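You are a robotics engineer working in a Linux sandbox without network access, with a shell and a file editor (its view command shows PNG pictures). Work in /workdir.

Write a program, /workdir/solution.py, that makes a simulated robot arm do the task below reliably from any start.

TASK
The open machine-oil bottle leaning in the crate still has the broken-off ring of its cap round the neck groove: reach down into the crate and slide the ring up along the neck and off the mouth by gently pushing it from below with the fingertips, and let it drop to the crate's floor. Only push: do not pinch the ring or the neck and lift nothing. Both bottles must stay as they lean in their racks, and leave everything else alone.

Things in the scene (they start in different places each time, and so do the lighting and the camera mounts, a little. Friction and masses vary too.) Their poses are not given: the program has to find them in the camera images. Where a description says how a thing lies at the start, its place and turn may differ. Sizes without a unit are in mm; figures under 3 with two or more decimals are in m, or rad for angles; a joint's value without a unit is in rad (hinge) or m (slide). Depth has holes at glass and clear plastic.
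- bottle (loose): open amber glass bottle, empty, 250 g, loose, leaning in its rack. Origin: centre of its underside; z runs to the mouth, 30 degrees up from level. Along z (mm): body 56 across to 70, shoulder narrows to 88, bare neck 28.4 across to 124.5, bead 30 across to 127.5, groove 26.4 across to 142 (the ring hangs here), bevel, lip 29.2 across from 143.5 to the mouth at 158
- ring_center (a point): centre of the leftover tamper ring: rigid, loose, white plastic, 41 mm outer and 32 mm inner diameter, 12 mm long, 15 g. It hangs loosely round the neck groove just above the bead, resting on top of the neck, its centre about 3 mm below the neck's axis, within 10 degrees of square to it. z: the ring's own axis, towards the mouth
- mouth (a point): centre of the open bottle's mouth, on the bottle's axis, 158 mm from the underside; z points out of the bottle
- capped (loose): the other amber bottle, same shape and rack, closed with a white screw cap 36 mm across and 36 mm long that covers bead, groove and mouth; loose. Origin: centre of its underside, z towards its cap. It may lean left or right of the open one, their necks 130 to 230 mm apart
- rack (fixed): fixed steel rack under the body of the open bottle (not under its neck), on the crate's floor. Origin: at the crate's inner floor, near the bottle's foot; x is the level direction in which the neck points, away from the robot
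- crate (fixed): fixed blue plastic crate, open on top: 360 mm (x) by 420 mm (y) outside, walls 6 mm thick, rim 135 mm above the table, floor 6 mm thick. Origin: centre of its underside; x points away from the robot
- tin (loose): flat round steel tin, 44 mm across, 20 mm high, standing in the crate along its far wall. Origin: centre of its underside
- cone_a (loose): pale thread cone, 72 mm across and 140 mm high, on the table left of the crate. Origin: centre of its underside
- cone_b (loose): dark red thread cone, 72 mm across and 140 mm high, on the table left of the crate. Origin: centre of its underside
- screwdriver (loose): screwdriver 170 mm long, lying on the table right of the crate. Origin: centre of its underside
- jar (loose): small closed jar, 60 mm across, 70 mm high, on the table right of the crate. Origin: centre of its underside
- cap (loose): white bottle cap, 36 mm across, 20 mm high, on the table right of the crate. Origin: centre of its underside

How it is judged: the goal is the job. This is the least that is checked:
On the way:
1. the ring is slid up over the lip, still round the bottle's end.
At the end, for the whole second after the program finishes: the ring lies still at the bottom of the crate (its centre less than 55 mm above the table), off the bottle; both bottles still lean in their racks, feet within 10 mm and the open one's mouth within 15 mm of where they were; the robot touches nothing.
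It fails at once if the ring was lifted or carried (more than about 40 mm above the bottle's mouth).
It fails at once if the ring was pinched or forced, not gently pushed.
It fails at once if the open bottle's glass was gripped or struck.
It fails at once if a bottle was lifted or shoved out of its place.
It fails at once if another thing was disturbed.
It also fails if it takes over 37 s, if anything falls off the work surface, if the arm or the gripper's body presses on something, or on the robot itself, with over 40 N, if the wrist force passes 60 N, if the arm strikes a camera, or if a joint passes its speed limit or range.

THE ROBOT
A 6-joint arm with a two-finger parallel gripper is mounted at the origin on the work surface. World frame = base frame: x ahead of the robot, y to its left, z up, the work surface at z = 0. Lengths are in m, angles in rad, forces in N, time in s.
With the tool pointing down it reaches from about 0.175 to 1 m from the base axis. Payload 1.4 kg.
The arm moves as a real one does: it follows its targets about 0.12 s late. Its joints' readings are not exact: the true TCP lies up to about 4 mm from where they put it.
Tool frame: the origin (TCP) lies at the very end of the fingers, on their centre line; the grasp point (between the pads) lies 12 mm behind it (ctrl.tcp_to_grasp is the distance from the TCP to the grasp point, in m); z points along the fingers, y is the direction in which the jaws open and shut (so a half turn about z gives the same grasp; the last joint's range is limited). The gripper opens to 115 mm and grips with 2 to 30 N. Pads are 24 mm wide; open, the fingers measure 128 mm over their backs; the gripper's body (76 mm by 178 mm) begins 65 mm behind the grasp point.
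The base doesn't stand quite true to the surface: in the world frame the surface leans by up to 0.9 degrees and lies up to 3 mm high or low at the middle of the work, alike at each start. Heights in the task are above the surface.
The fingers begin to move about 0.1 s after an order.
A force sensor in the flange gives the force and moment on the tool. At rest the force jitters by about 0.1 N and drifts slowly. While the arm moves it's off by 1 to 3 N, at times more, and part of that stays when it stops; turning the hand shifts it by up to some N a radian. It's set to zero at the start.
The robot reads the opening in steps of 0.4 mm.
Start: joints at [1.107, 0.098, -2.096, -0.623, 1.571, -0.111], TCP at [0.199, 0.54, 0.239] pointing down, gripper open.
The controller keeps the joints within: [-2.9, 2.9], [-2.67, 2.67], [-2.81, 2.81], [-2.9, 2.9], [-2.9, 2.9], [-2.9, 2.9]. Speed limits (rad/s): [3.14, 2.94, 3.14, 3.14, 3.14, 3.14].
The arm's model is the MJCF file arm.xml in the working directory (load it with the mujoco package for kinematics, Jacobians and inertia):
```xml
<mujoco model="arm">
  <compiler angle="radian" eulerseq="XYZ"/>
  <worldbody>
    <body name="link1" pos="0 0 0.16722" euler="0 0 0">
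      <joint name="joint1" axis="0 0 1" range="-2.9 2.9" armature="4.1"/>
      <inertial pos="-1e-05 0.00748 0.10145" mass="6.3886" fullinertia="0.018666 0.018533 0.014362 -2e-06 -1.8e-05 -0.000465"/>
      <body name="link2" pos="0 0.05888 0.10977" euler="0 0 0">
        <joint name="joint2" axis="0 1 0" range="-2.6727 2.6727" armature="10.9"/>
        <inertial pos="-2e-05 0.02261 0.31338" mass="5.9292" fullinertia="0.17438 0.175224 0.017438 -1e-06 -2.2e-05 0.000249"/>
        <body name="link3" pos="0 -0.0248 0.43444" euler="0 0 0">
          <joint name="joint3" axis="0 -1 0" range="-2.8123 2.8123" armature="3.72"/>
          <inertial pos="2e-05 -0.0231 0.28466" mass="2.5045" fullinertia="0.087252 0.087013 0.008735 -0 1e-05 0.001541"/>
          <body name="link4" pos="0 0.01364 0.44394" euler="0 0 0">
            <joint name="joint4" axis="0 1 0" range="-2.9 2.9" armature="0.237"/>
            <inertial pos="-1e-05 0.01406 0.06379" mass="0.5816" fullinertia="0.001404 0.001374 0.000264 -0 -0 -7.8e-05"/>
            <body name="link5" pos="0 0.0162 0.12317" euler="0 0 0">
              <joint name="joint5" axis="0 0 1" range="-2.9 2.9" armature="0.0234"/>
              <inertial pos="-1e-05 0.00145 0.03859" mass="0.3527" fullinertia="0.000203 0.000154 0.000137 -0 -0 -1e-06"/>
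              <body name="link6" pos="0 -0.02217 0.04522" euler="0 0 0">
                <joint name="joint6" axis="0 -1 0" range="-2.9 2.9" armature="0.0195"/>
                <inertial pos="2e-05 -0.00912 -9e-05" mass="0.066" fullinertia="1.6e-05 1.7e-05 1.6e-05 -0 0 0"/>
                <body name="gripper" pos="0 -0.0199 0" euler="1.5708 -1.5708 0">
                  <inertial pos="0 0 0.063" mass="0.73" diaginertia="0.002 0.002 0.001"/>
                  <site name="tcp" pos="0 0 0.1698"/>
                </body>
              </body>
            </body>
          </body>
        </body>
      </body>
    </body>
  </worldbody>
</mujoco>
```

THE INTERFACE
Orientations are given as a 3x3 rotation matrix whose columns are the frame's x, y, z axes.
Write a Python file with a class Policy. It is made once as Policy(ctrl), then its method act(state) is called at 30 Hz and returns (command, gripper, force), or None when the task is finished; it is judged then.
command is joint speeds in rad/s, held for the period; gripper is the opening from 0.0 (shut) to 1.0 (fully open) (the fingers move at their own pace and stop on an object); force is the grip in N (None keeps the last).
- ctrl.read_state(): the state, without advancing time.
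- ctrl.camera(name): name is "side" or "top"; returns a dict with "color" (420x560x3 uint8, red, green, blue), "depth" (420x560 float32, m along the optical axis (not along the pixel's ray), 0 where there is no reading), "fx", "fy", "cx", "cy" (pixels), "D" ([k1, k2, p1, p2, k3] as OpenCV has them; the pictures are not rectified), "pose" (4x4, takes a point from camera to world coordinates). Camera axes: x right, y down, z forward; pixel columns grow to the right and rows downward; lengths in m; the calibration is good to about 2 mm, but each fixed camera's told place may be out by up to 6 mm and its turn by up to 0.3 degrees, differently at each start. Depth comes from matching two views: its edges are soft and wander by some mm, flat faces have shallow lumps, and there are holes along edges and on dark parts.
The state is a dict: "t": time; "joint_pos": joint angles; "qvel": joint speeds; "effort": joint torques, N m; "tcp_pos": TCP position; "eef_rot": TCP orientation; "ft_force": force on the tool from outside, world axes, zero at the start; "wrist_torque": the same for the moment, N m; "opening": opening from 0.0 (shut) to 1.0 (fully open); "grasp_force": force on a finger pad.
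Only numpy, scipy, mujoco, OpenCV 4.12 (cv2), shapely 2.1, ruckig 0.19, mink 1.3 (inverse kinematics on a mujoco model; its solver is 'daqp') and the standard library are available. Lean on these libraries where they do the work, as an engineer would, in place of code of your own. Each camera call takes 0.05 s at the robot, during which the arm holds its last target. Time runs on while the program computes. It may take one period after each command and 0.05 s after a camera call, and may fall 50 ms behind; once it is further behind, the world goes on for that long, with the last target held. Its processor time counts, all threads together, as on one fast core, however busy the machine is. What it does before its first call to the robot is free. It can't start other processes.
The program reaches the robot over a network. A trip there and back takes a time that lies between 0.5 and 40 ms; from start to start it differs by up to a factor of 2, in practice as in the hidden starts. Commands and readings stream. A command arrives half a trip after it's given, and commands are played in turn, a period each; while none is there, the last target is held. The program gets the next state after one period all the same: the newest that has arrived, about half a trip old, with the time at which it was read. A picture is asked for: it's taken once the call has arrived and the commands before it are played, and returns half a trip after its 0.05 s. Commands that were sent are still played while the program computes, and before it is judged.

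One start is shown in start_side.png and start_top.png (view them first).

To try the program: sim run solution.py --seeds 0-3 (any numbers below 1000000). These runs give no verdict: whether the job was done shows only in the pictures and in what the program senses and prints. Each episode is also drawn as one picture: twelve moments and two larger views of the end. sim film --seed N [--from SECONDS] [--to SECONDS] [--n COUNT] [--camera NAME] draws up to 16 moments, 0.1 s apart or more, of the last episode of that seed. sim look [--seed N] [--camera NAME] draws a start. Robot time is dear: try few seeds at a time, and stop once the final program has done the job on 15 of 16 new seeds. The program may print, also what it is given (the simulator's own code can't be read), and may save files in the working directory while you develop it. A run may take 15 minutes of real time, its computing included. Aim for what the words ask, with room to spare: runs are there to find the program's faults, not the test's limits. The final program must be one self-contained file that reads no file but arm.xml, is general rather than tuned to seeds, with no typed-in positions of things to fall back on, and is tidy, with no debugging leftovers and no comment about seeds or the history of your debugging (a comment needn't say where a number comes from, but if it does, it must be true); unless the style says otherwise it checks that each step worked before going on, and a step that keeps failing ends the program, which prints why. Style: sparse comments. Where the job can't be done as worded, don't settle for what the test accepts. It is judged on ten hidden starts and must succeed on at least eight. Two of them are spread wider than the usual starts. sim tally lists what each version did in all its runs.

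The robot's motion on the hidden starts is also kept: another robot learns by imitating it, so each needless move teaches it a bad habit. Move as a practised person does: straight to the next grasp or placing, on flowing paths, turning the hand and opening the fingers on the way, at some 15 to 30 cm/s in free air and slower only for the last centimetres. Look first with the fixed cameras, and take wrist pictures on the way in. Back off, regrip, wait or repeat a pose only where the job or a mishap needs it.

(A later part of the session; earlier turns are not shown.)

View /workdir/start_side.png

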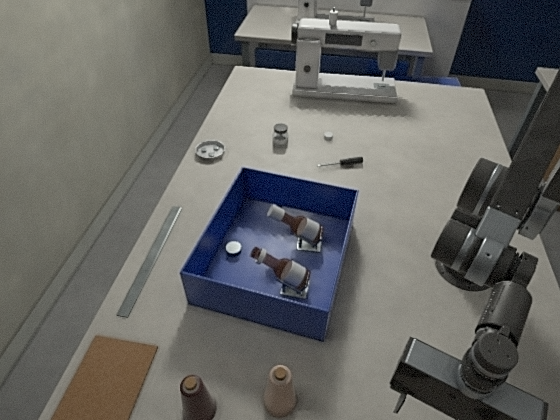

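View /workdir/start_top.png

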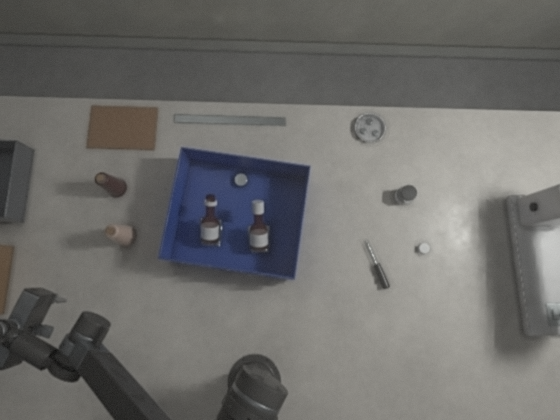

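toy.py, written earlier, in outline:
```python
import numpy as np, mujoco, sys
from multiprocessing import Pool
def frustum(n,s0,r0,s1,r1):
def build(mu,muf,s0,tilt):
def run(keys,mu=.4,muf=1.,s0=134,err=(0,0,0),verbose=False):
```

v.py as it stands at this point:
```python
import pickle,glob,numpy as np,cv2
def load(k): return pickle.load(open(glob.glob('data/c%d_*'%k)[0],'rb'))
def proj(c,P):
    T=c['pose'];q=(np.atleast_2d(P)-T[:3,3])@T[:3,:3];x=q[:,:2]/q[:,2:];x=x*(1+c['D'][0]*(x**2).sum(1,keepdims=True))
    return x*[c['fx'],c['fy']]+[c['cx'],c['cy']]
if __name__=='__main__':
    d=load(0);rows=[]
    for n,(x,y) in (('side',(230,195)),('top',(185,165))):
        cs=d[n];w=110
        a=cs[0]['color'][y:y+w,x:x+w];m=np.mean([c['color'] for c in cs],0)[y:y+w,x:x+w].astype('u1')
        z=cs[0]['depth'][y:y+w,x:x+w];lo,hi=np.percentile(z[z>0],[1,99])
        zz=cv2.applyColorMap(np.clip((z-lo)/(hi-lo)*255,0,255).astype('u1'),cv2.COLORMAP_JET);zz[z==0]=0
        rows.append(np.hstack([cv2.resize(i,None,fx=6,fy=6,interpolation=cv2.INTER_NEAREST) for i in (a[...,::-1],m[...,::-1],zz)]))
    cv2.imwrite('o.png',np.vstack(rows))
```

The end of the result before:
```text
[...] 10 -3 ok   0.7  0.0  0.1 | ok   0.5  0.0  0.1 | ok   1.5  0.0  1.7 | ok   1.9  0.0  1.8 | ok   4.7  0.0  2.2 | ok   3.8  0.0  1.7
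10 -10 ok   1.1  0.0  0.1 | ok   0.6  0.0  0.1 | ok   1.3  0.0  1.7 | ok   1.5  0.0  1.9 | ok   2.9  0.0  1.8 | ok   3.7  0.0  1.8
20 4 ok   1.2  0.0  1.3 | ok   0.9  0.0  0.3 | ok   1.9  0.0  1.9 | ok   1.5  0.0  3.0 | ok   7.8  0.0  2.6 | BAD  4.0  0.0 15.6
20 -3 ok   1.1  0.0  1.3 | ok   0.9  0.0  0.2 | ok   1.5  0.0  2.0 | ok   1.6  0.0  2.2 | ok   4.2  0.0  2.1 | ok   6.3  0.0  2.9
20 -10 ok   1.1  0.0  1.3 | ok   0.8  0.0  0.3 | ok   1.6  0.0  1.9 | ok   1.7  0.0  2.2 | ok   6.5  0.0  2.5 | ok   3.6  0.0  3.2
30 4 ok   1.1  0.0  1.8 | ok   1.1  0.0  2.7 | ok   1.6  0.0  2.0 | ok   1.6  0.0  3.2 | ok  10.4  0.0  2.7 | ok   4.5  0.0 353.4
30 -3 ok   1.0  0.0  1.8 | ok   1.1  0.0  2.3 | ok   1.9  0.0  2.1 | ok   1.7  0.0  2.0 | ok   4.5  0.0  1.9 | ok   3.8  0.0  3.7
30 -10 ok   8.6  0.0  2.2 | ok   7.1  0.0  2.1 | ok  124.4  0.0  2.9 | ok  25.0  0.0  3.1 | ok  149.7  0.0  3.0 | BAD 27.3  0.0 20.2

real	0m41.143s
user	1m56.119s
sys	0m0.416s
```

```bash
cd /workdir; cat > toy2.py <<'E'
from toy import *
if __name__=='__main__':
    with Pool(4) as p:
        for lean in (-10,0,8):
          for u0,u1 in ((-8,-5),(-10,-4),(-12,-2),(-16,0)):
            keys=[(0,120,u0,34.5,lean),(.3,126,u0,34.5,lean),(1.2,144,u1,34.5,lean),(2.3,166,u1+1,34.5,lean)]
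            print(lean,u0,u1,' | '.join(p.map(job,[(keys,mu,muf,134,e) for mu,muf in((.25,.6),(.5,1.),(.8,1.3)) for e in((0,0,0),(2,1.8,0))])))
E
time python toy2.py; python -c "
from toy import *
print(run([(0,120,-3,35,0),(2.3,166,-3,35,0)],.5,1.,verbose=True))"
```

```text
-10 -8 -5 ok   0.2  0.0  0.0 | ok   0.2  0.0  0.0 | ok   1.0  0.0  0.2 | ok   0.6  0.0  0.0 | ok   0.4  0.0  0.0 | ok   0.3  0.0  0.0
-10 -10 -4 ok   0.2  0.0  0.0 | ok   0.2  0.0  0.0 | ok   0.4  0.0  0.0 | ok   0.2  0.0  0.0 | ok   0.5  0.0  0.0 | ok   0.6  0.0  0.0
-10 -12 -2 ok   0.2  0.0  0.0 | ok   0.1  0.0  0.0 | ok   0.2  0.0  0.0 | ok   0.1  0.0  0.0 | ok   0.4  0.0  0.0 | ok   1.7  0.0  0.2
-10 -16 0 ok   0.2  0.0  0.0 | ok   0.2  0.0  0.0 | ok   0.2  0.0  0.0 | ok   0.3  0.0  0.0 | ok   2.9  0.0 12.2 | ok   2.5  0.0  4.3
0 -8 -5 ok   0.3  0.0  0.0 | ok   0.3  0.0  0.0 | ok   1.6  0.0  0.6 | ok   1.3  0.0  0.4 | ok   2.6  0.0  0.7 | ok   2.4  0.0  0.5
0 -10 -4 ok   0.2  0.0  0.0 | ok   0.3  0.0  0.0 | ok   0.4  0.0  0.1 | ok   0.9  0.0  0.1 | ok   3.4  0.0  0.5 | ok   2.5  0.0  0.4
0 -12 -2 ok   0.2  0.0  0.0 | ok   0.3  0.0  0.0 | ok   0.4  0.0  0.1 | ok   0.6  0.0  0.1 | ok   3.4  0.0  0.4 | ok   2.2  0.0  0.3
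0 -16 0 ok   0.4  0.0  0.0 | ok   0.2  0.0  0.0 | ok   0.4  0.0  0.1 | ok   0.5  0.0  0.1 | ok   2.7  0.0  0.2 | ok   2.4  0.0  0.2
8 -8 -5 ok   0.5  0.0  0.1 | ok   0.5  0.0  0.1 | ok   1.0  0.0  0.7 | ok   1.5  0.0  0.6 | ok   5.0  0.0  0.8 | ok   3.5  0.0  0.7
8 -10 -4 ok   0.2  0.0  0.0 | ok   0.5  0.0  0.0 | ok   0.7  0.0  0.2 | ok   1.3  0.0  0.4 | ok   5.3  0.0  0.9 | ok   4.1  0.0  0.5
8 -12 -2 ok   0.2  0.0  0.0 | ok   0.6  0.0  0.0 | ok   0.6  0.0  0.1 | ok   1.1  0.0  0.4 | ok   4.9  0.0  0.5 | ok   3.7  0.0  0.3
8 -16 0 ok   0.2  0.0  0.0 | ok   0.5  0.0  0.0 | ok   0.9  0.0  0.4 | ok   1.3  0.0  0.2 | ok   4.8  0.0  0.6 | ok   4.2  0.0  0.5
0.0 120.0 [ -2.7  -0.  134. ] [0. 0.] 0.0 0.0
0.2 120.0 [ -2.5   0.3 133. ] [-3.  0.] 0.0 0.0
0.4 122.0 [ -2.5   0.3 133. ] [-3.  0.] 0.0 0.0
0.6 126.0 [ -2.5   0.3 133. ] [-3.  0.] 0.0 0.0
0.8 130.0 [ -2.8   0.3 135.6] [0. 0.] 0.12 0.0
1.0 134.0 [ -1.9   0.3 141. ] [ 8. -0.] 0.31 0.0
1.2 138.0 [ -1.3   0.3 145.6] [12. -0.] 0.39 0.0
1.4 142.0 [ -0.8   0.3 150.1] [15. -1.] 1.19 0.0
1.6 146.0 [ -0.7   0.4 153.8] [13. -1.] 0.81 0.0
1.8 150.0 [ -1.5   0.2 155.6] [-0. -0.] 0.22 0.0
2.0 154.0 [ -1.5   0.2 159.7] [ 0. -0.] 0.24 0.0
2.2 158.0 [ -1.6   0.2 163.6] [ 0. -0.] 0.18 0.0
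2.4 162.0 [-103.2    0.2  123.3] [-56.  -3.] 0.0 0.0
2.6 166.0 [-5.331e+02  3.000e-01 -1.033e+02] [-50.   1.] 0.0 0.0
2.8 166.0 [-1.3022e+03  5.0000e-01 -5.2720e+02] [24.  8.] 0.0 0.0
ok   1.4  0.0  1.5

real	0m31.731s
user	1m34.234s
sys	0m0.334s
```

```bash
cd /workdir; cat > per.py <<'E'
import cv2
import numpy as np
from scipy.ndimage import map_coordinates

MM = 1e-3
PITCH = np.radians(30)
LABEL = (14, 56)
DATUM = 115


class Failed(Exception):
    pass


def unit(v):
    return v / np.linalg.norm(v, axis=-1, keepdims=True)


class View:
    """The mean of a few pictures from one fixed camera."""

    def __init__(self, shots):
        c = shots[0]
        self.f, self.c = np.array([c["fx"], c["fy"]]), np.array([c["cx"], c["cy"]])
        self.K = np.array([[c["fx"], 0, c["cx"]], [0, c["fy"], c["cy"]], [0, 0, 1]])
        self.D = np.asarray(c["D"], float)
        self.R, self.eye = c["pose"][:3, :3], c["pose"][:3, 3]
        self.rgb = sum(s["color"].astype(np.float32) for s in shots) / len(shots)
        self.depth = c["depth"]
        self.warm = self.rgb[..., 0] - self.rgb[..., 2]
        self.green = self.rgb[..., 1]

    def project(self, points):
        local = (np.reshape(points, (-1, 3)) - self.eye) @ self.R
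        px = cv2.projectPoints(local, np.zeros(3), np.zeros(3), self.K, self.D)[0]
        return px.reshape(np.shape(points)[:-1] + (2,))

    def rays(self, px):
        xy = cv2.undistortPoints(np.reshape(px, (-1, 1, 2)).astype(float), self.K, self.D)[:, 0]
        return np.c_[xy, np.ones(len(xy))] @ self.R.T

    def cloud(self, mask):
        v, u = np.nonzero(mask & (self.depth > 0))
        if not len(u):
            return np.zeros((0, 3))
        return self.eye + self.rays(np.c_[u, v]) * self.depth[v, u, None]

    def at_height(self, px, z):
        rays = self.rays(px)
        return self.eye + rays * ((z - self.eye[2]) / rays[:, 2:])

    def classes(self):
        r, g, b = cv2.split(cv2.blur(self.rgb, (2, 2)) if False else self.rgb)
        blue = b > 1.35 * r + 2
        amber = (r > 1.2 * g + 2) & (r > b)
        return blue, amber, ~blue & ~amber


def sample(image, px):
    return map_coordinates(image, [px[..., 1], px[..., 0]], order=1, mode="nearest")


class Bottle:
    """Coordinates in mm: s along the axis from the foot, y to the left, u square to both and up."""

    def __init__(self, datum, yaw):
        self.datum, self.yaw = datum, yaw
        self.ahead = np.array([np.cos(yaw), np.sin(yaw), 0])
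        self.left = np.array([-np.sin(yaw), np.cos(yaw), 0])
        self.axis = self.ahead * np.cos(PITCH) + [0, 0, np.sin(PITCH)]
        self.up = np.cross(self.axis, self.left)

    def at(self, s, y=0, u=0):
        s, y, u = (np.asarray(v, float)[..., None] for v in (s, y, u))
        return self.datum + MM * ((s - DATUM) * self.axis + y * self.left + u * self.up)

    def outline(self, view, ring):
        """Edges as (points, outward directions, tangents, channel that is higher inside)."""
        sight = unit(view.eye - self.datum)
        side = unit(np.cross(self.axis, sight))
        front = np.cross(side, self.axis)
        edges = []
        spans = [(np.arange(91, 123, 2.0), 14.2), (np.arange(146, 156, 2.0), 14.6)]
        for s, radius in spans:
            s = s[abs(s - ring) > 12]
            for out in (side, -side):
                edges.append((self.at(s) + MM * radius * out, out, self.axis, view.warm))
        turn = np.radians(np.arange(-50, 51, 5.0))[:, None]
        spoke = np.cos(turn) * front + np.sin(turn) * side
        tangent = np.cross(self.axis, spoke)
        for s, out in zip(LABEL, (-self.axis, self.axis)):
            edges.append((self.at(s) + 28 * MM * spoke, out, tangent, view.green))
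        far = -spoke[::2] if sight @ self.axis > 0 else spoke[::2]
        edges.append((self.at(158) + 14.6 * MM * far, self.axis, np.cross(self.axis, far), view.warm))
        s = np.arange(LABEL[0] + 5, LABEL[1] - 4, 3.0)
        for out in (side, -side):
            if out @ self.up > -0.3:
                edges.append((self.at(s) + 28 * MM * out, out, self.axis, view.warm))
        return edges


def fit_edges(view, edges, pivot, reach, turn):
    """Shift (px) and turn about the pivot that lay the edges on the picture, and the share that fit."""
    px, normal, channel = [], [], []
    for points, out, tangent, image in edges:
        if len(points):
            p = view.project(points)
            n = unit(view.project(points + MM * tangent) - p) @ np.array([[0, 1], [-1, 0]])
            n *= np.sign(((view.project(points + MM * out) - p) * n).sum(1, keepdims=True))
            px.append(p), normal.append(n), channel.append(image)

    def fall(offsets):
        return np.concatenate([sample(im, p + o + -0.7 * n) - sample(im, p + o + 0.7 * n)
                               for im, p, n, o in zip(channel, px, normal, offsets)], axis=-1)

    grid = np.mgrid[-reach:reach + 1, -reach:reach + 1].reshape(2, -1).T[:, None]
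    score = np.tanh(fall([grid] * len(px)) / 25).sum(1)
    x = np.r_[grid[score.argmax(), 0], 0.0]
    P, N = np.concatenate(px), np.concatenate(normal)
    arm = (P - view.project(pivot)) @ np.array([[0, 1], [-1, 0]])
    A = np.c_[N, (arm * N).sum(1) * turn]
    cuts = np.cumsum([len(p) for p in px])[:-1]
    steps = np.arange(-2, 2.01, 0.25)[:, None]
    for _ in range(4):
        offsets = x[:2] + x[2] * arm + steps[..., None] * N
        profile = fall(np.split(offsets, cuts, axis=1))
        peak = profile.max(0)
        mass = np.maximum(profile - 0.5 * peak, 0) + 1e-9
        error = (mass * steps).sum(0) / mass.sum(0)
        target, strength = A @ x + error, np.clip(peak / 15, 0, 1) ** 2
        for _ in range(4):
            weight = strength / (1 + ((target - A @ x) / 0.5) ** 2)
            x = np.linalg.solve(A.T @ (A * weight[:, None]) + 1e-3 * np.eye(3), A.T @ (weight * target))
    good = (abs(target - A @ x) < 0.8) & (strength > 0.3)
    global DBG; DBG = (P + x[:2] + x[2] * arm, N, target - A @ x, cuts, strength)
    return x[:2], x[2], good.mean()


def triangulate(views, pixels):
    planes = [np.eye(3) - np.outer(r, r) for r in (unit(v.rays(p)[0]) for v, p in zip(views, pixels))]
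    point = np.linalg.solve(sum(planes), sum(m @ v.eye for m, v in zip(planes, views)))
    return point, sum(np.linalg.norm(m @ (point - v.eye)) for m, v in zip(planes, views))


def find_crate(top):
    """Corners of the crate's rim, its floor's height and the pixels inside it."""
    blue = top.classes()[0]
    count, labels, stats, _ = cv2.connectedComponentsWithStats(blue.astype(np.uint8))
    for i in 1 + np.argsort(-stats[1:, cv2.CC_STAT_AREA])[:4]:
        points = top.cloud(labels == i)
        rim = points[(points[:, 2] > 0.09) & (points[:, 2] < 0.16)]
        if len(rim) < 100:
            continue
        rect = cv2.minAreaRect(rim[:, :2].astype(np.float32))
        if np.allclose(sorted(rect[1]), (0.36, 0.42), atol=0.04):
            inside = np.zeros(blue.shape, np.uint8)
            cv2.fillConvexPoly(inside, cv2.convexHull(cv2.findNonZero((labels == i).astype(np.uint8))), 1)
            return cv2.boxPoints(rect), np.percentile(points[:, 2], 30), cv2.erode(inside, np.ones((7, 7))) > 0
    raise Failed("the crate is not in view")


def find_open_bottle(top, floor, inside):
    """Rough pose of the bottle with the least white on its neck, and where along it the ring is."""
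    blue, amber, pale = top.classes()
    count, labels = cv2.connectedComponents((inside & ~blue).astype(np.uint8))
    found = []
    for i in range(1, count):
        if (amber & (labels == i)).sum() < 40:
            continue
        points = top.cloud(pale & (labels == i))
        height = points[:, 2] - floor
        ...
E
cat > t1.py <<'E'
from v import *
from per import *
T=[]
for k in range(10):
    v=View(load(k)['top'][:2]);cor,fl,ins=find_crate(v);b,a,p=v.classes()
    im=np.zeros((420,560,3),'u1');im[b]=255,0,0;im[a]=0,0,255;im[p]=128
    w=p&ins;P=v.cloud(w);yy,xx=np.nonzero(w&(v.depth>0));h=P[:,2]-fl>.06;im[yy[h],xx[h]]=255;im[~ins]//=3
    y,x=(np.argwhere(ins).mean(0)-80).astype(int);T.append(cv2.resize(im[y:y+160,x:x+160],(480,480),interpolation=0));print(fl)
T+=[T[0]*0]*2
cv2.imwrite('o.png',np.vstack([np.hstack(T[i:i+4]) for i in (0,4,8)]))
E
python t1.py
```

View /workdir/o.png

```text
0.011337107363342301
0.0015796504845148052
0.012388370188765685
0.0025213780608683845
0.005910200431382772
-0.00019762496892288252
0.006635821585275403
0.004983081682538204
0.005777343085608844
0.007617576766239332
```

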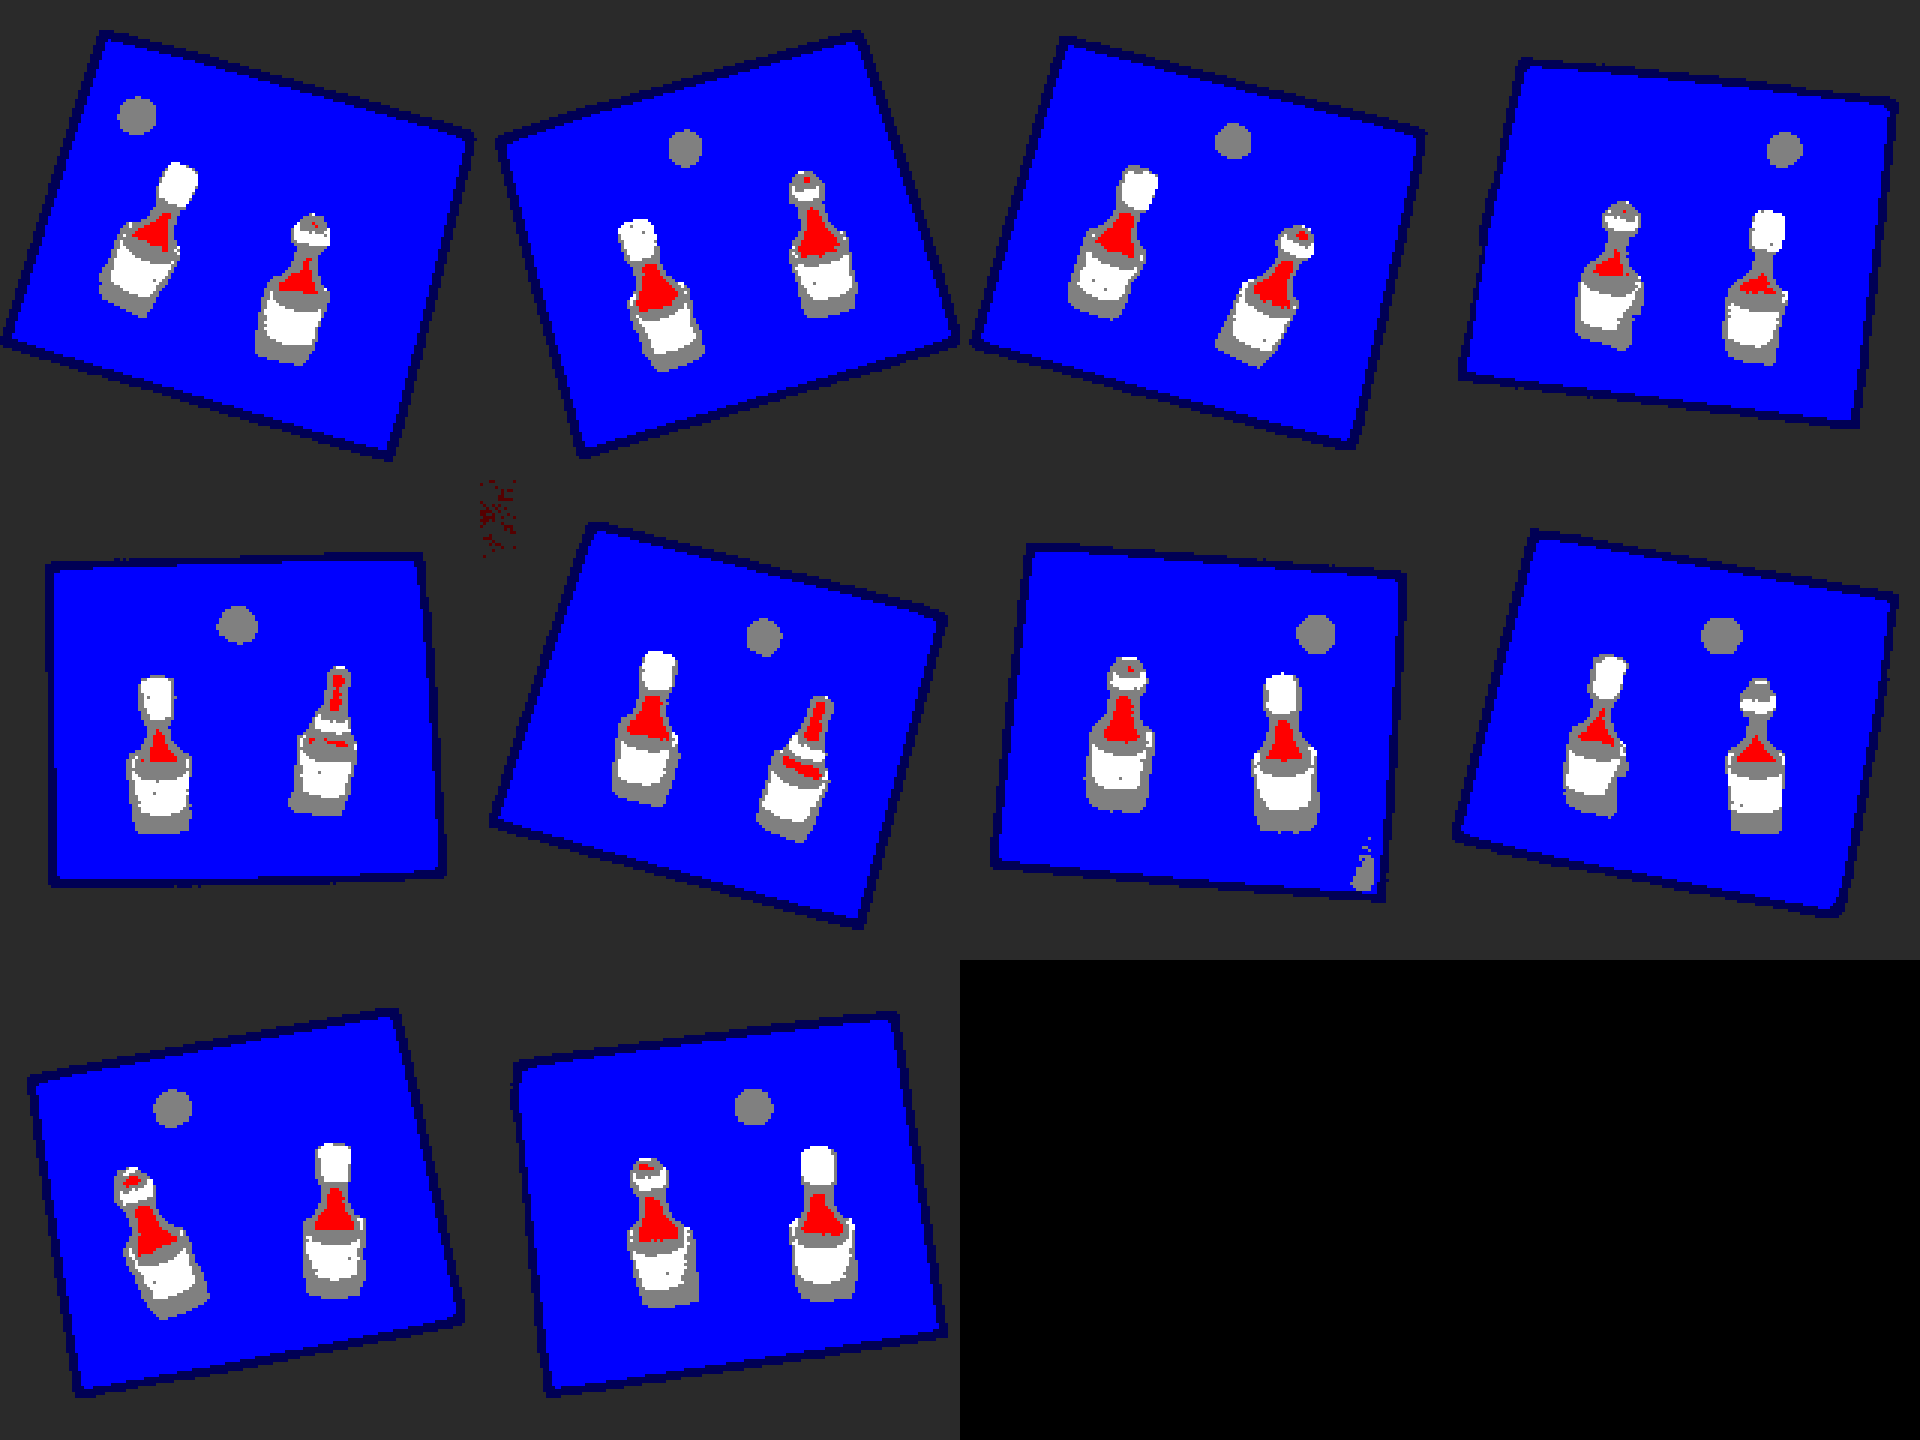

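```bash
cd /workdir; python - <<'E'
s=open('per.py').read()
s=s[:s.index('def find_crate')]
a=s.index('    def at_height');b=s.index('def sample')
s=s[:a]+'''    def blue(self):
        return self.rgb[..., 2] > 1.2 * self.rgb[..., 0] + 2


'''+s[b:]
s+='''def blobs(mask, least):
    """Masks of the connected parts, largest first."""
    _, labels, stats, _ = cv2.connectedComponentsWithStats(mask.astype(np.uint8))
    area = stats[:, cv2.CC_STAT_AREA]
    return [labels == i for i in 1 + np.argsort(-area[1:])[:8] if area[i] >= least]


class Crate:
    def __init__(self, top):
        for blob in blobs(top.blue(), 2000):
            points = top.cloud(blob)
            rim = points[(points[:, 2] > 0.09) & (points[:, 2] < 0.16), :2].astype(np.float32)
            if len(rim) > 100 and np.allclose(sorted(cv2.minAreaRect(rim)[1]), (0.36, 0.42), atol=0.04):
                break
        else:
            raise Failed("the crate is not in view")
        centre, size, angle = cv2.minAreaRect(rim)
        c, s = np.cos(np.radians(angle)), np.sin(np.radians(angle))
        self.centre, self.half, self.axes = np.array(centre), np.array(size) / 2, np.array([[c, -s], [s, c]])
        self.floor = np.percentile(points[:, 2], 30)
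        x, y, w, h = cv2.boundingRect(blob.astype(np.uint8))
        self.region = np.zeros_like(blob)
        self.region[y:y + h, x:x + w] = True

    def contents(self, view, low, high, least):
        """Point clouds of the separate things between two heights above the floor, largest first."""
        mask = self.region & ~view.blue() & (view.depth > 0)
        points = view.cloud(mask)
        height = points[:, 2] - self.floor
        inside = (abs((points[:, :2] - self.centre) @ self.axes) < self.half - 0.02).all(1)
        mask[mask] = inside & (height > low) & (height < high)
        return [view.cloud(blob) for blob in blobs(mask, least)]


def find_open_bottle(top, crate):
    """Rough pose and the ring's place on it. Glass gives no depth: labels, cap and ring stand out alone."""
    parts = crate.contents(top, 0.06, 0.16, 15)
    if len(parts) < 4 or len(parts[3]) > 0.7 * len(parts[2]):
        raise Failed("two labels, a cap and a ring are not all in view")
    ring = parts[3].mean(0) - [0, 0, 11 * MM]
    label = min((p.mean(0) - [0, 0, 20 * MM] for p in parts[:2]), key=lambda p: np.linalg.norm(p - ring))
    along = ring - label
    bottle = Bottle(label, np.arctan2(along[1], along[0]))
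    bottle.datum = label + (DATUM - np.mean(LABEL)) * MM * bottle.axis
    return bottle, np.mean(LABEL) + along @ bottle.axis / MM


def fit_bottle(views, bottle, ring):
    """Refined pose, and the pixel at which each view shows its datum."""
    top = views[0]
    for reach in (8, 1):
        fits = [fit_edges(v, bottle.outline(v, ring), bottle.datum, reach, True) for v in views]
        pixels = [v.project(bottle.datum) + f[0] for v, f in zip(views, fits)]
        a, b = (np.diff(top.project(Bottle(bottle.datum, bottle.yaw + d).at([60, 160])), axis=0)[0] for d in (0, 0.01))
        turn_per_yaw = np.arctan2(a[0] * b[1] - a[1] * b[0], a @ b) / 0.01
        bottle = Bottle(triangulate(views, pixels)[0], bottle.yaw + fits[0][1] / turn_per_yaw)
    print(fits)
    if min(f[2] for f in fits) < 0.5:
        raise Failed("the open bottle's outline does not match the pictures")
    return bottle, pixels
'''
open('per.py','w').write(s)
E
cat > t1.py <<'E'
from v import *
from per import *
import per,time
np.set_printoptions(precision=3,suppress=True,linewidth=200)
def draw(v,c,w=30,sc=8):
    P,N,r,cuts,st=per.DBG;o=np.round(c).astype(int)-w
    im=cv2.resize((255*(v.rgb[o[1]:o[1]+2*w,o[0]:o[0]+2*w,::-1]/255)**.7).astype('u1'),None,fx=sc,fy=sc,interpolation=cv2.INTER_CUBIC)
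    for p,n,e,s in zip(P,N,r,st):
        cv2.circle(im,tuple(((p-o+.5)*sc).astype(int)),1,(0,255,0),-1)
        if s>.3:cv2.circle(im,tuple(((p+n*e-o+.5)*sc).astype(int)),1,(0,0,255),-1)
    return im
if __name__=='__main__':
  T=[];E=[[],[]]
  for k in range(10):
    d=load(k);t=time.time();V=[View(d[n][:2]) for n in('top','side')];cr=Crate(V[0]);b0,ring=find_open_bottle(V[0],cr);b,px=fit_bottle(V,b0,ring)
    print(k,time.time()-t,ring,b.datum,(b.datum-b0.datum)@np.c_[b.axis,b.left,b.up]*1e3,np.degrees([b.yaw,b.yaw-b0.yaw]),triangulate(V,px)[1]*1e3)
    V2=[View(d[n][2:]) for n in('top','side')];b2,_=fit_bottle(V2,b0,ring);print('   rep',(b2.datum-b.datum)@np.c_[b.axis,b.left,b.up]*1e3,np.degrees(b2.yaw-b.yaw))
    for j,v in enumerate(V):
        fit_edges(v,b.outline(v,ring),b.datum,5,True);T.append(draw(v,v.project(b.at(85)),sc=6,w=33));print('     ',np.array([np.median(x) for x in np.split(per.DBG[2],per.DBG[3])]))
  cv2.imwrite('o.png',np.vstack([np.hstack(T[i:i+5]) for i in (0,5,10,15)]))
E
python t1.py | grep -v '^\['
```

View /workdir/o.png

```text
0 0.1503772735595703 135.21773129090877 [ 0.502 -0.22   0.104] [ 2.356 -3.472 -9.124] [-12.926  -0.959] 6.985634986939642
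   rep [-0.013 -0.041 -0.048] 0.6188435165037682
      [-0.033 -0.181 -0.25   0.061  0.008  0.107 -0.882  0.841  0.927]
      [-0.057 -0.02  -0.094 -0.166 -0.111 -0.019 -0.305  0.054]
1 0.12508797645568848 137.06609240871094 [ 0.527 -0.101  0.115] [16.769 -1.535  7.611] [13.081 -0.572] 3.900226463299217
   rep [ 0.005 -0.044 -0.043] -0.1573280551205237
      [-0.13  -0.183 -0.253 -0.205 -0.095  0.024 -0.999  0.777  0.956]
      [-0.112 -0.066  0.04  -0.18  -0.25  -0.029 -1.104  0.033]
2 0.11630392074584961 135.36450047802427 [ 0.516 -0.204  0.099] [  4.06   -0.472 -14.661] [-26.599  -1.771] 0.8580683470372997
   rep [ 0.027 -0.044 -0.048] 0.23594123286876773
      [-0.003 -0.218 -0.309  0.16   0.086  0.168 -0.665  1.3    0.728]
      [-0.151 -0.053 -0.107 -0.264 -0.036 -0.008 -0.101  0.127]
3 0.11587762832641602 133.7342316856694 [0.572 0.233 0.103] [ 8.197  2.011 -2.154] [-18.746  -3.369] 0.034456240894031515
   rep [-0.014  0.055  0.04 ] 0.1013066250941521
      [-0.064 -0.185 -0.138  0.001 -0.027  0.047 -0.998  0.368  0.081]
      [-0.296 -0.23  -0.205 -0.274 -0.238 -0.087 -0.599  0.029]
4 0.10642528533935547 96.23541299595138 [ 0.586 -0.227  0.109] [10.286 -0.723 -0.796] [-8.602 -4.167] 1.2635312605753681
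   rep [0.094 0.103 0.119] -0.054528655344937255
      [-0.006 -0.353 -0.583  0.024 -0.009  0.131 -0.953  1.282  0.301]
      [-0.234 -0.016 -0.122 -0.379  0.058  0.323 -0.364  0.022]
5 0.14554762840270996 95.83578983180858 [0.554 0.017 0.1  ] [11.378 -1.062 -2.669] [-19.039  -1.089] 4.250135183054647
   rep [-0.006  0.268  0.332] -2.1058200413651975
      [-0.228 -0.177 -0.148 -0.41  -0.023  0.084 -0.882  1.016  0.99 ]
      [ 0.125  0.115 -0.047  0.028 -0.072  0.023 -0.43   0.025]
6 0.09611845016479492 135.48266900378113 [0.577 0.065 0.101] [ 8.306  2.848 -7.417] [-8.194 -0.064] 2.321939143576168
   rep [-0.043 -0.046 -0.108] -0.06262793738671922
      [-0.068 -0.001 -0.018  0.007 -0.139 -0.01  -0.805  0.998  0.501]
      [-0.247 -0.126 -0.048 -0.296 -0.208 -0.067 -0.481  0.056]
7 0.10112237930297852 136.1097023510442 [0.614 0.032 0.101] [ 9.21   1.734 -8.145] [-5.058 -3.823] 2.80208232769904
   rep [0.019 0.016 0.002] -0.09674082527583504
      [-0.106 -0.308 -0.622  0.072  0.121  0.129 -1.019  1.518  0.272]
      [-0.4   -0.193  0.298 -0.143 -0.186 -0.101 -0.56   0.053]
8 0.11556506156921387 134.96345013430366 [0.527 0.129 0.096] [ 2.346  3.049 -9.76 ] [18.994  0.664] 6.394316004684422
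   rep [0.023 0.026 0.021] -0.1944239674114805
      [-0.099 -0.117 -0.016  0.001  0.03   0.146 -0.846  0.789  0.693]
      [-0.138 -0.066  0.128  0.033 -0.053  0.105 -0.724  0.097]
9 0.12453389167785645 134.28727291016816 [0.497 0.2   0.11 ] [7.489 2.157 0.889] [7.75  0.481] 3.7947727212420643
   rep [0.088 0.087 0.114] -0.05124717605866221
      [-0.17  -0.101 -0.093 -0.185 -0.044  0.069 -0.988  1.054  0.508]
      [-0.229 -0.108  0.021 -0.149 -0.157 -0.026 -1.049  0.101]
```

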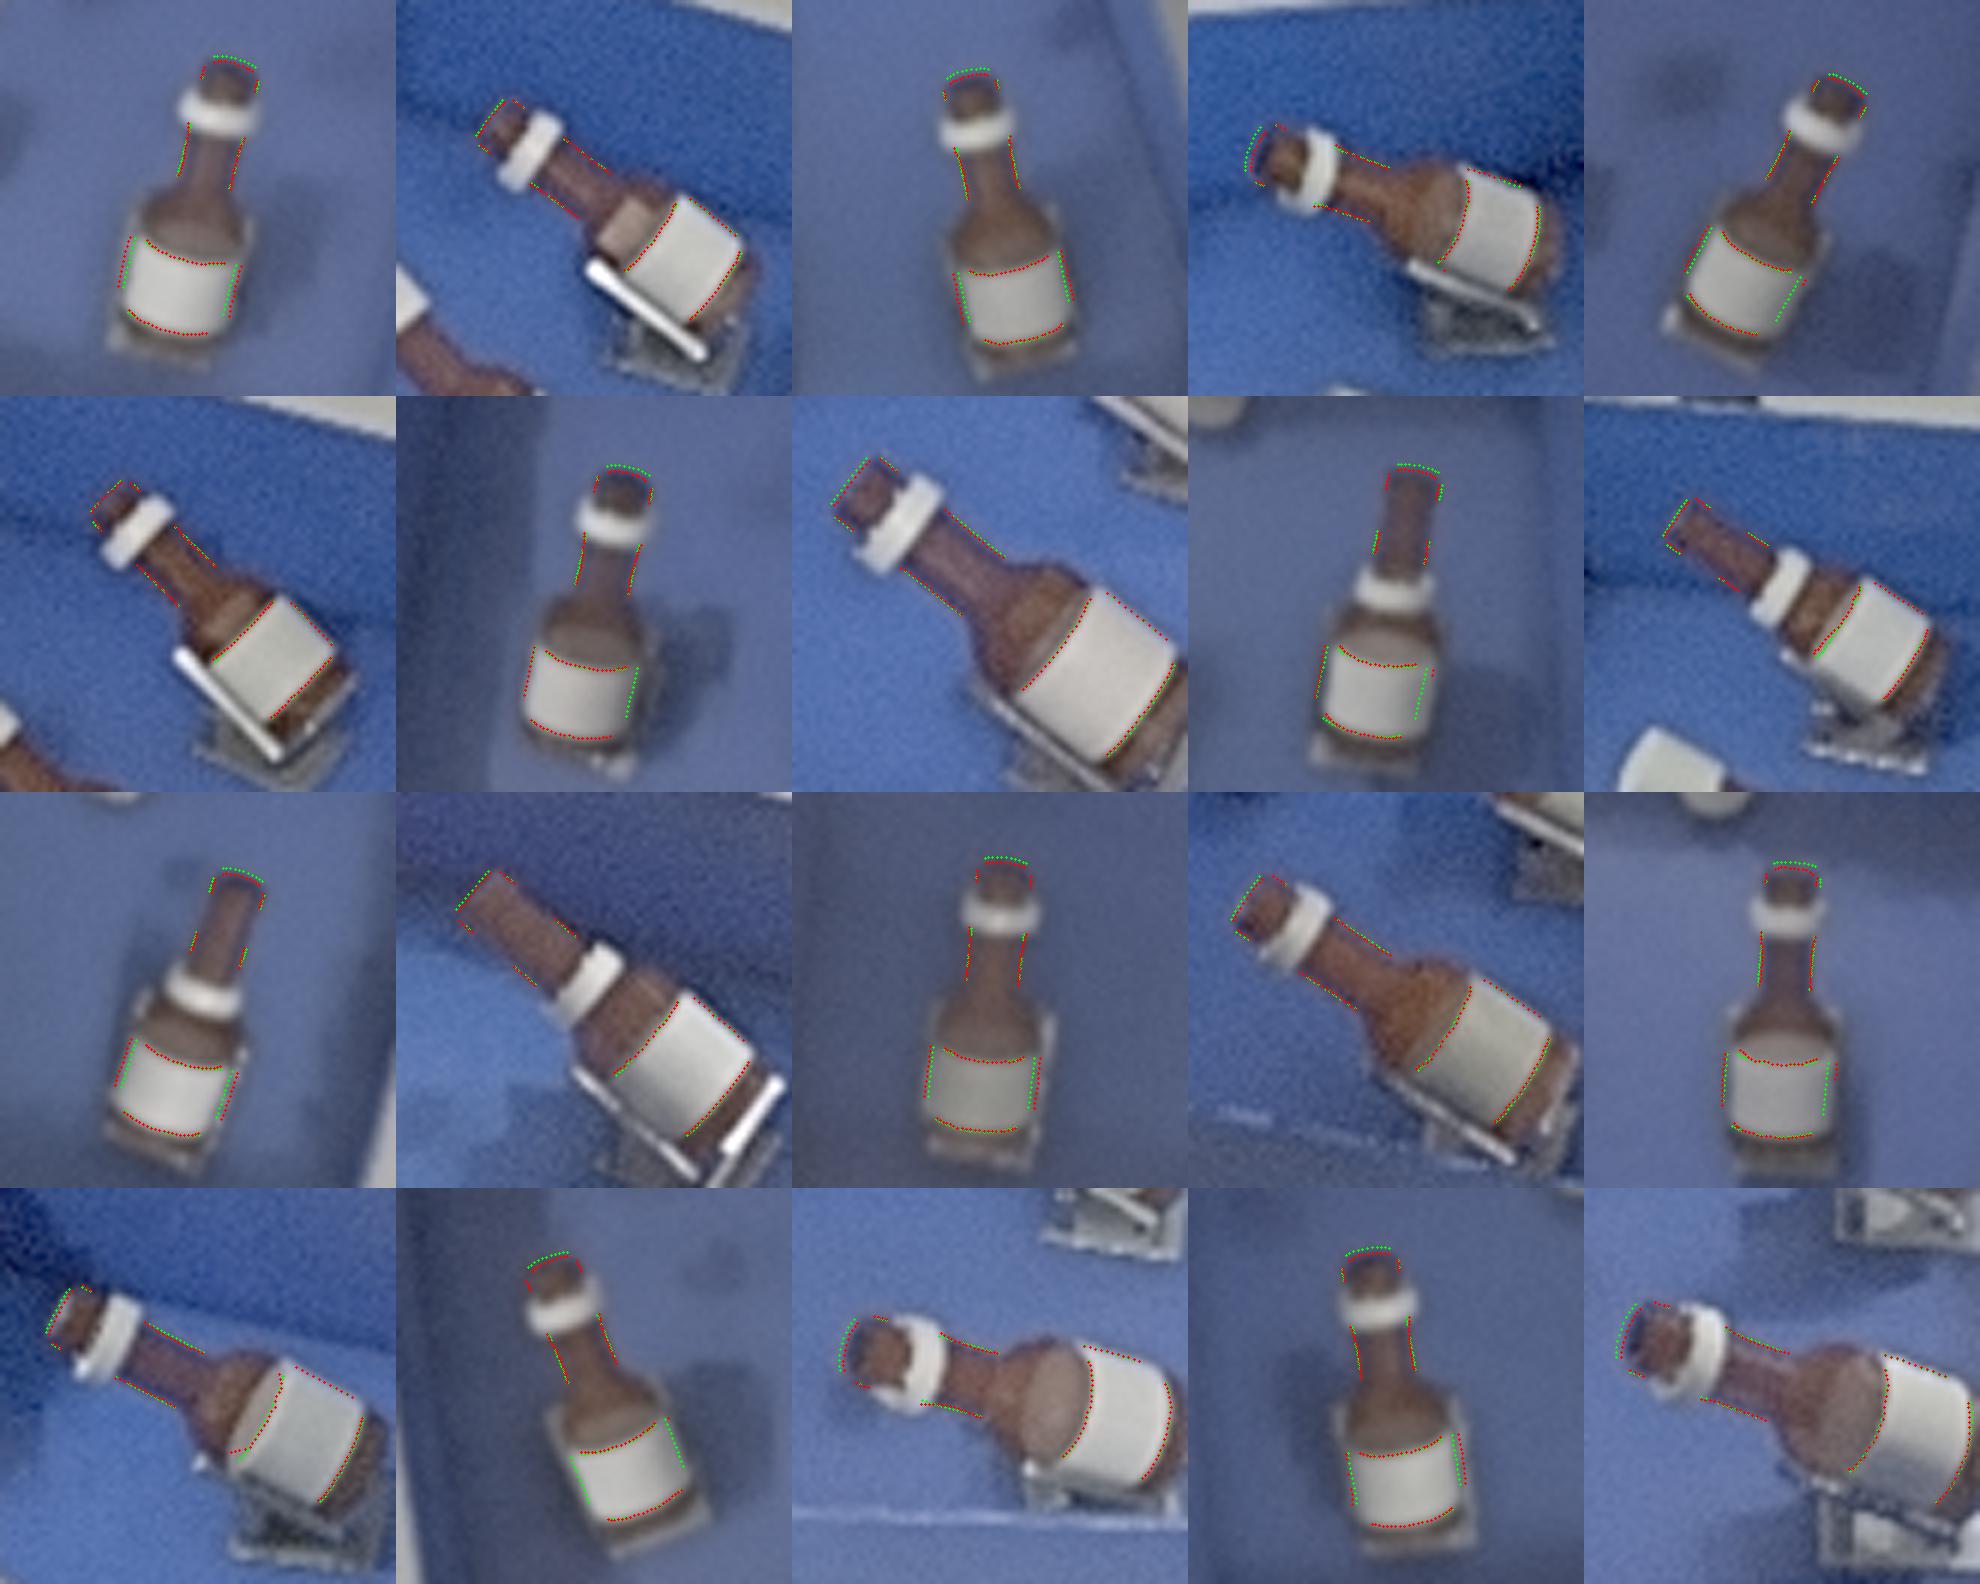

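```bash
cd /workdir; python - <<'E'
s=open('per.py').read()
s=s.replace('''        spans = [(np.arange(91, 123, 2.0), 14.2), (np.arange(146, 156, 2.0), 14.6)]
        for s, radius in spans:
            s = s[abs(s - ring) > 12]
            for out in (side, -side):
                edges.append((self.at(s) + MM * radius * out, out, self.axis, view.warm))
''','''        s = np.arange(91, 155, 1.5)
        s = s[abs(s - ring) > 12]
        radius = np.interp(s, *NECK)[:, None]
        for out in (side, -side):
            edges.append((self.at(s) + MM * radius * out, out, self.axis, view.warm))
''').replace("DATUM = 115\n","DATUM = 115\nNECK = (124.4, 124.5, 127.5, 127.6, 142, 143.5), (14.2, 15, 15, 13.2, 13.2, 14.6)\n")
s=s.replace('''        far = -spoke[::2] if sight @ self.axis > 0 else spoke[::2]
        edges.append((self.at(158) + 14.6 * MM * far, self.axis, np.cross(self.axis, far), view.warm))
''','').replace("28 * MM * out, out, self.axis, view.warm","28 * MM * out, out, self.axis, view.green").replace("    print(fits)\n","")
open('per.py','w').write(s)
E
python t1.py
cat > mot.py <<'E'


def hand_rotation(bottle, tilt):
    """Jaws across the neck, fingers pointing down and, by the tilt, away from the robot."""
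    return Rotation.from_euler("ZY", [bottle.yaw, -tilt]).as_matrix() @ np.diag([1.0, -1, -1])


def progress(length, speed, accel):
    """Shares of a length covered at each tick of a smooth rest-to-rest move."""
    job, path = ruckig.InputParameter(1), ruckig.Trajectory(1)
    job.current_position, job.target_position = [0.0], [length]
    job.max_velocity, job.max_acceleration, job.max_jerk = [speed], [accel], [6 * accel]
    ruckig.Ruckig(1).calculate(job, path)
    times = np.minimum(np.arange(DT, path.duration + DT, DT), path.duration)
    return np.array([path.at_time(t)[0][0] for t in times]) / length


class Arm:
    def __init__(self):
        self.model = mujoco.MjModel.from_xml_path("arm.xml")
        self.config = mink.Configuration(self.model)
        self.task = mink.FrameTask("tcp", "site", position_cost=1.0, orientation_cost=0.3)
        self.limits = [mink.ConfigurationLimit(self.model)]

    def pose(self):
        pose = self.config.get_transform_frame_to_world("tcp", "site").as_matrix()
        return pose[:3, 3], pose[:3, :3]

    def speeds_to(self, position, rotation):
        """Joint speeds that bring the commanded pose there in one period."""
        before = self.config.q.copy()
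        self.task.set_target(mink.SE3.from_rotation_and_translation(mink.SO3.from_matrix(rotation), position))
        for _ in range(2):
            speeds = mink.solve_ik(self.config, [self.task], DT, "daqp", damping=1e-8, limits=self.limits)
            self.config.integrate_inplace(speeds, DT)
        speeds = (self.config.q - before) / DT
        speeds /= max(1.0, abs(speeds).max() / 2.0)
        self.config.update(before + speeds * DT)
        return speeds
E
cat > dev1.py <<'E'
import pickle,os
class Policy:
    def __init__(s,c): s.arm=Arm();s.c=c;s.g=s.run()
    def act(s,st): s.st=st;return next(s.g,None)
    def move(s,pts,R1,g,v):
        p0,R0=s.arm.pose();pts=np.array([p0]+pts);t=np.linspace(0,1,200);P=BPoly(pts[:,None],[0,1])(t);L=np.r_[0,np.cumsum(np.linalg.norm(np.diff(P,axis=0),axis=1))]
        sl=Slerp([0,1],Rotation.from_matrix([R0,R1]))
        for k in progress(L[-1],v,.6):
            p=np.array([np.interp(k*L[-1],L,P[:,i]) for i in range(3)]);w=min(k/.9,1);w=w*w*(3-2*w)
            yield s.arm.speeds_to(p,sl(w).as_matrix()),g/115,5
        for i in range(7): yield np.zeros(6),g/115,5
    def run(s):
        s.arm.config.update(s.st['joint_pos'])
        out=[(s.st,[s.c.camera('top')],[s.c.camera('side')])]
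        V=[View(x) for x in out[0][1:]];cr=Crate(V[0]);b0,ring=find_open_bottle(V[0],cr);b,px=fit_bottle(V,b0,ring)
        b.datum[2]=(b.datum[2]+b0.datum[2]-.004)/2
        R=hand_rotation(b,np.radians(35));p0=s.arm.pose()[0];h=b.at(105,0,60)
        for pts,g,v in (([(p0+h)/2*[1,1,0]+[0,0,.27],h+[0,0,.13],h],90,.28),([b.at(105,0,20)],90,.1),([b.at(105,0,0)],80,.1)):
            yield from s.move(pts,R,g,v)
            a=[s.c.camera('top') for i in range(2)];c=[s.c.camera('side') for i in range(2)];out.append((s.c.read_state(),a,c));print(out[-1][0]['t'],out[-1][0]['joint_pos'].round(2),out[-1][0]['tcp_pos']-s.arm.pose()[0])
        pickle.dump(out,open('hov/%.4f.pkl'%b.datum[0],'wb'));print(b.datum)
E
mkdir -p hov; cat > head.py <<'E'
import mink, mujoco, ruckig
from scipy.spatial.transform import Rotation, Slerp
from scipy.interpolate import BPoly
DT=1/30
E
cat head.py per.py mot.py dev1.py > d1.py; sim run d1.py --seeds 0,4,5,8; ls hov
```

```text
0 0.11995100975036621 135.21773129090877 [ 0.503 -0.22   0.104] [ 2.516 -3.702 -9.133] [-11.236   0.731] 6.793780142982391
   rep [-0.025 -0.026 -0.026] -0.007734890404556518
      [-0.111 -0.114  0.07   0.062 -0.091 -0.054]
      [-0.036 -0.074 -0.022 -0.044 -0.028]
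1 0.10595893859863281 137.06609240871094 [ 0.528 -0.101  0.115] [16.975 -1.587  7.646] [13.372 -0.28 ] 3.865757344765623
   rep [-0.018 -0.044 -0.058] -0.020395319069256165
      [-0.169 -0.182 -0.05  -0.016 -0.157 -0.114]
      [-0.048 -0.067 -0.149 -0.114  0.064]
2 0.0915064811706543 135.36450047802427 [ 0.517 -0.204  0.1  ] [  4.47   -0.92  -14.497] [-23.915   0.913] 1.3019620378610872
   rep [-0.01  -0.054 -0.072] -0.06169433328011159
      [-0.07  -0.075  0.12   0.121  0.395  0.31 ]
      [-0.124 -0.09   0.003 -0.013  0.014]
3 0.08568906784057617 133.7342316856694 [0.572 0.233 0.103] [ 8.408  1.923 -2.241] [-18.238  -2.861] 0.029034990404776882
   rep [-0.011  0.069  0.044] 0.03959653852607983
      [-0.101 -0.133  0.012 -0.002 -0.104 -0.092]
      [-0.268 -0.25  -0.11  -0.177  0.007]
4 0.1018059253692627 96.23541299595138 [ 0.587 -0.228  0.109] [10.36  -2.014 -1.206] [-4.679 -0.245] 0.6020739608227298
   rep [0.065 0.054 0.065] 0.03207276672154826
      [-0.205 -0.201  0.085  0.106  0.189  0.174]
      [-0.194 -0.181  0.176  0.343  0.065]
5 0.08819127082824707 95.83578983180858 [0.554 0.018 0.101] [11.485 -0.324 -2.566] [-21.519  -3.569] 4.041744702494175
   rep [-0.023  0.025  0.07 ] -0.08877321677458413
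      [-0.184 -0.206  0.059  0.05  -0.178 -0.145]
      [ 0.13   0.09  -0.008 -0.095 -0.012]
6 0.08285331726074219 135.48266900378113 [0.578 0.065 0.102] [ 8.487  3.004 -7.39 ] [-9.04  -0.909] 2.3694223366455267
   rep [-0.042 -0.052 -0.094] -0.18770740277065584
      [-0.038 -0.007 -0.107 -0.067  0.169  0.448]
      [-0.211 -0.158 -0.13  -0.193  0.067]
7 0.06469130516052246 136.1097023510442 [0.614 0.032 0.102] [ 9.496  1.112 -8.138] [-1.747 -0.512] 3.0094468468641744
   rep [ 0.    -0.03  -0.031] 0.02491993168461074
      [-0.24  -0.208  0.106  0.132 -0.271 -0.197]
      [-0.339 -0.178 -0.009 -0.082  0.07 ]
8 0.1025092601776123 134.96345013430366 [0.527 0.129 0.096] [ 2.544  3.014 -9.768] [19.089  0.758] 6.434999788718475
   rep [0.011 0.035 0.032] -0.04770433992163426
      [-0.081 -0.051  0.075  0.087  0.479  0.385]
      [-0.069 -0.006  0.022  0.04   0.021]
9 0.0929419994354248 134.28727291016816 [0.497 0.201 0.11 ] [7.747 2.199 0.92 ] [ 7.234 -0.035] 3.670917707783711
   rep [0.08  0.092 0.119] -0.026715787502150833
      [-0.139 -0.116  0.016  0.012 -0.365 -0.349]
      [-0.157 -0.108 -0.109 -0.116  0.113]
seed 0: ran (7.7 s)
  peaks (forces smoothed over 0.04 s; joint_speed as a share of its limit): {'wrist_N': 0.68, 'joint_speed': 0.29}
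  printed:
    4.1833 [-0.66  0.41 -2.57 -1.97  1.83 -0.39] [ 0.00016959 -0.00034746  0.00168018]
    5.3917 [-0.64  0.56 -2.5  -2.06  1.82 -0.37] [ 0.00027312 -0.00017769  0.00083756]
    6.4 [-0.63  0.63 -2.47 -2.1   1.82 -0.36] [ 0.00027083 -0.0001572   0.00047743]
    [ 0.50257749 -0.22011604  0.10514454]
seed 4: ran (7.05 s)
  peaks (forces smoothed over 0.04 s; joint_speed as a share of its limit): {'wrist_N': 0.64, 'joint_speed': 0.29}
  printed:
    3.5167 [ 0.03  0.46 -2.52 -1.98  1.34  0.34] [ 3.32189211e-04 -8.71936155e-05  1.64529019e-03]
    4.7333 [ 0.01  0.6  -2.46 -2.07  1.35  0.32] [2.91896281e-04 8.71668033e-05 7.65043270e-04]
    5.75 [ 0.    0.67 -2.42 -2.1   1.36  0.32] [ 0.00030455 -0.00013335  0.0004481 ]
    [0.55374165 0.01754618 0.09749019]
seed 5: ran (6.48 s)
  peaks (forces smoothed over 0.04 s; joint_speed as a share of its limit): {'wrist_N': 0.62, 'joint_speed': 0.31}
  printed:
    2.9833 [ 0.47  0.48 -2.31 -1.68  1.15  0.69] [2.80349761e-04 3.13259246e-05 1.49534442e-03]
    4.1667 [ 0.44  0.6  -2.27 -1.76  1.17  0.66] [ 2.35421469e-04 -2.76191250e-05  6.47804157e-04]
    5.1833 [ 0.43  0.65 -2.24 -1.8   1.17  0.65] [ 2.24559632e-04 -5.64229122e-05  3.44351723e-04]
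    [0.57221442 0.23314561 0.09984355]
seed 8: ran (6.42 s)
  peaks (forces smoothed over 0.04 s; joint_speed as a share of its limit): {'wrist_N': 0.62, 'joint_speed': 0.35}
  printed:
    2.9417 [ 0.32  0.43 -2.58 -2.05  1.46  0.16] [3.45678156e-04 6.41467208e-06 1.58254403e-03]
    4.1167 [ 0.31  0.58 -2.52 -2.13  1.46  0.16] [0.00029081 0.00015344 0.00082966]
    5.125 [ 0.31  0.65 -2.48 -2.16  1.47  0.15] [3.46174873e-04 1.40602404e-05 4.78272160e-04]
    [0.4967534  0.20061165 0.10562932]
seed 0 drawn, picture: /workdir/pics/film_15_0.png
seed 4 drawn, picture: /workdir/pics/film_15_4.png
seed 5 drawn, picture: /workdir/pics/film_15_5.png
seed 8 drawn, picture: /workdir/pics/film_15_8.png
4 run
0.4968.pkl
0.5026.pkl
0.5537.pkl
0.5722.pkl
```

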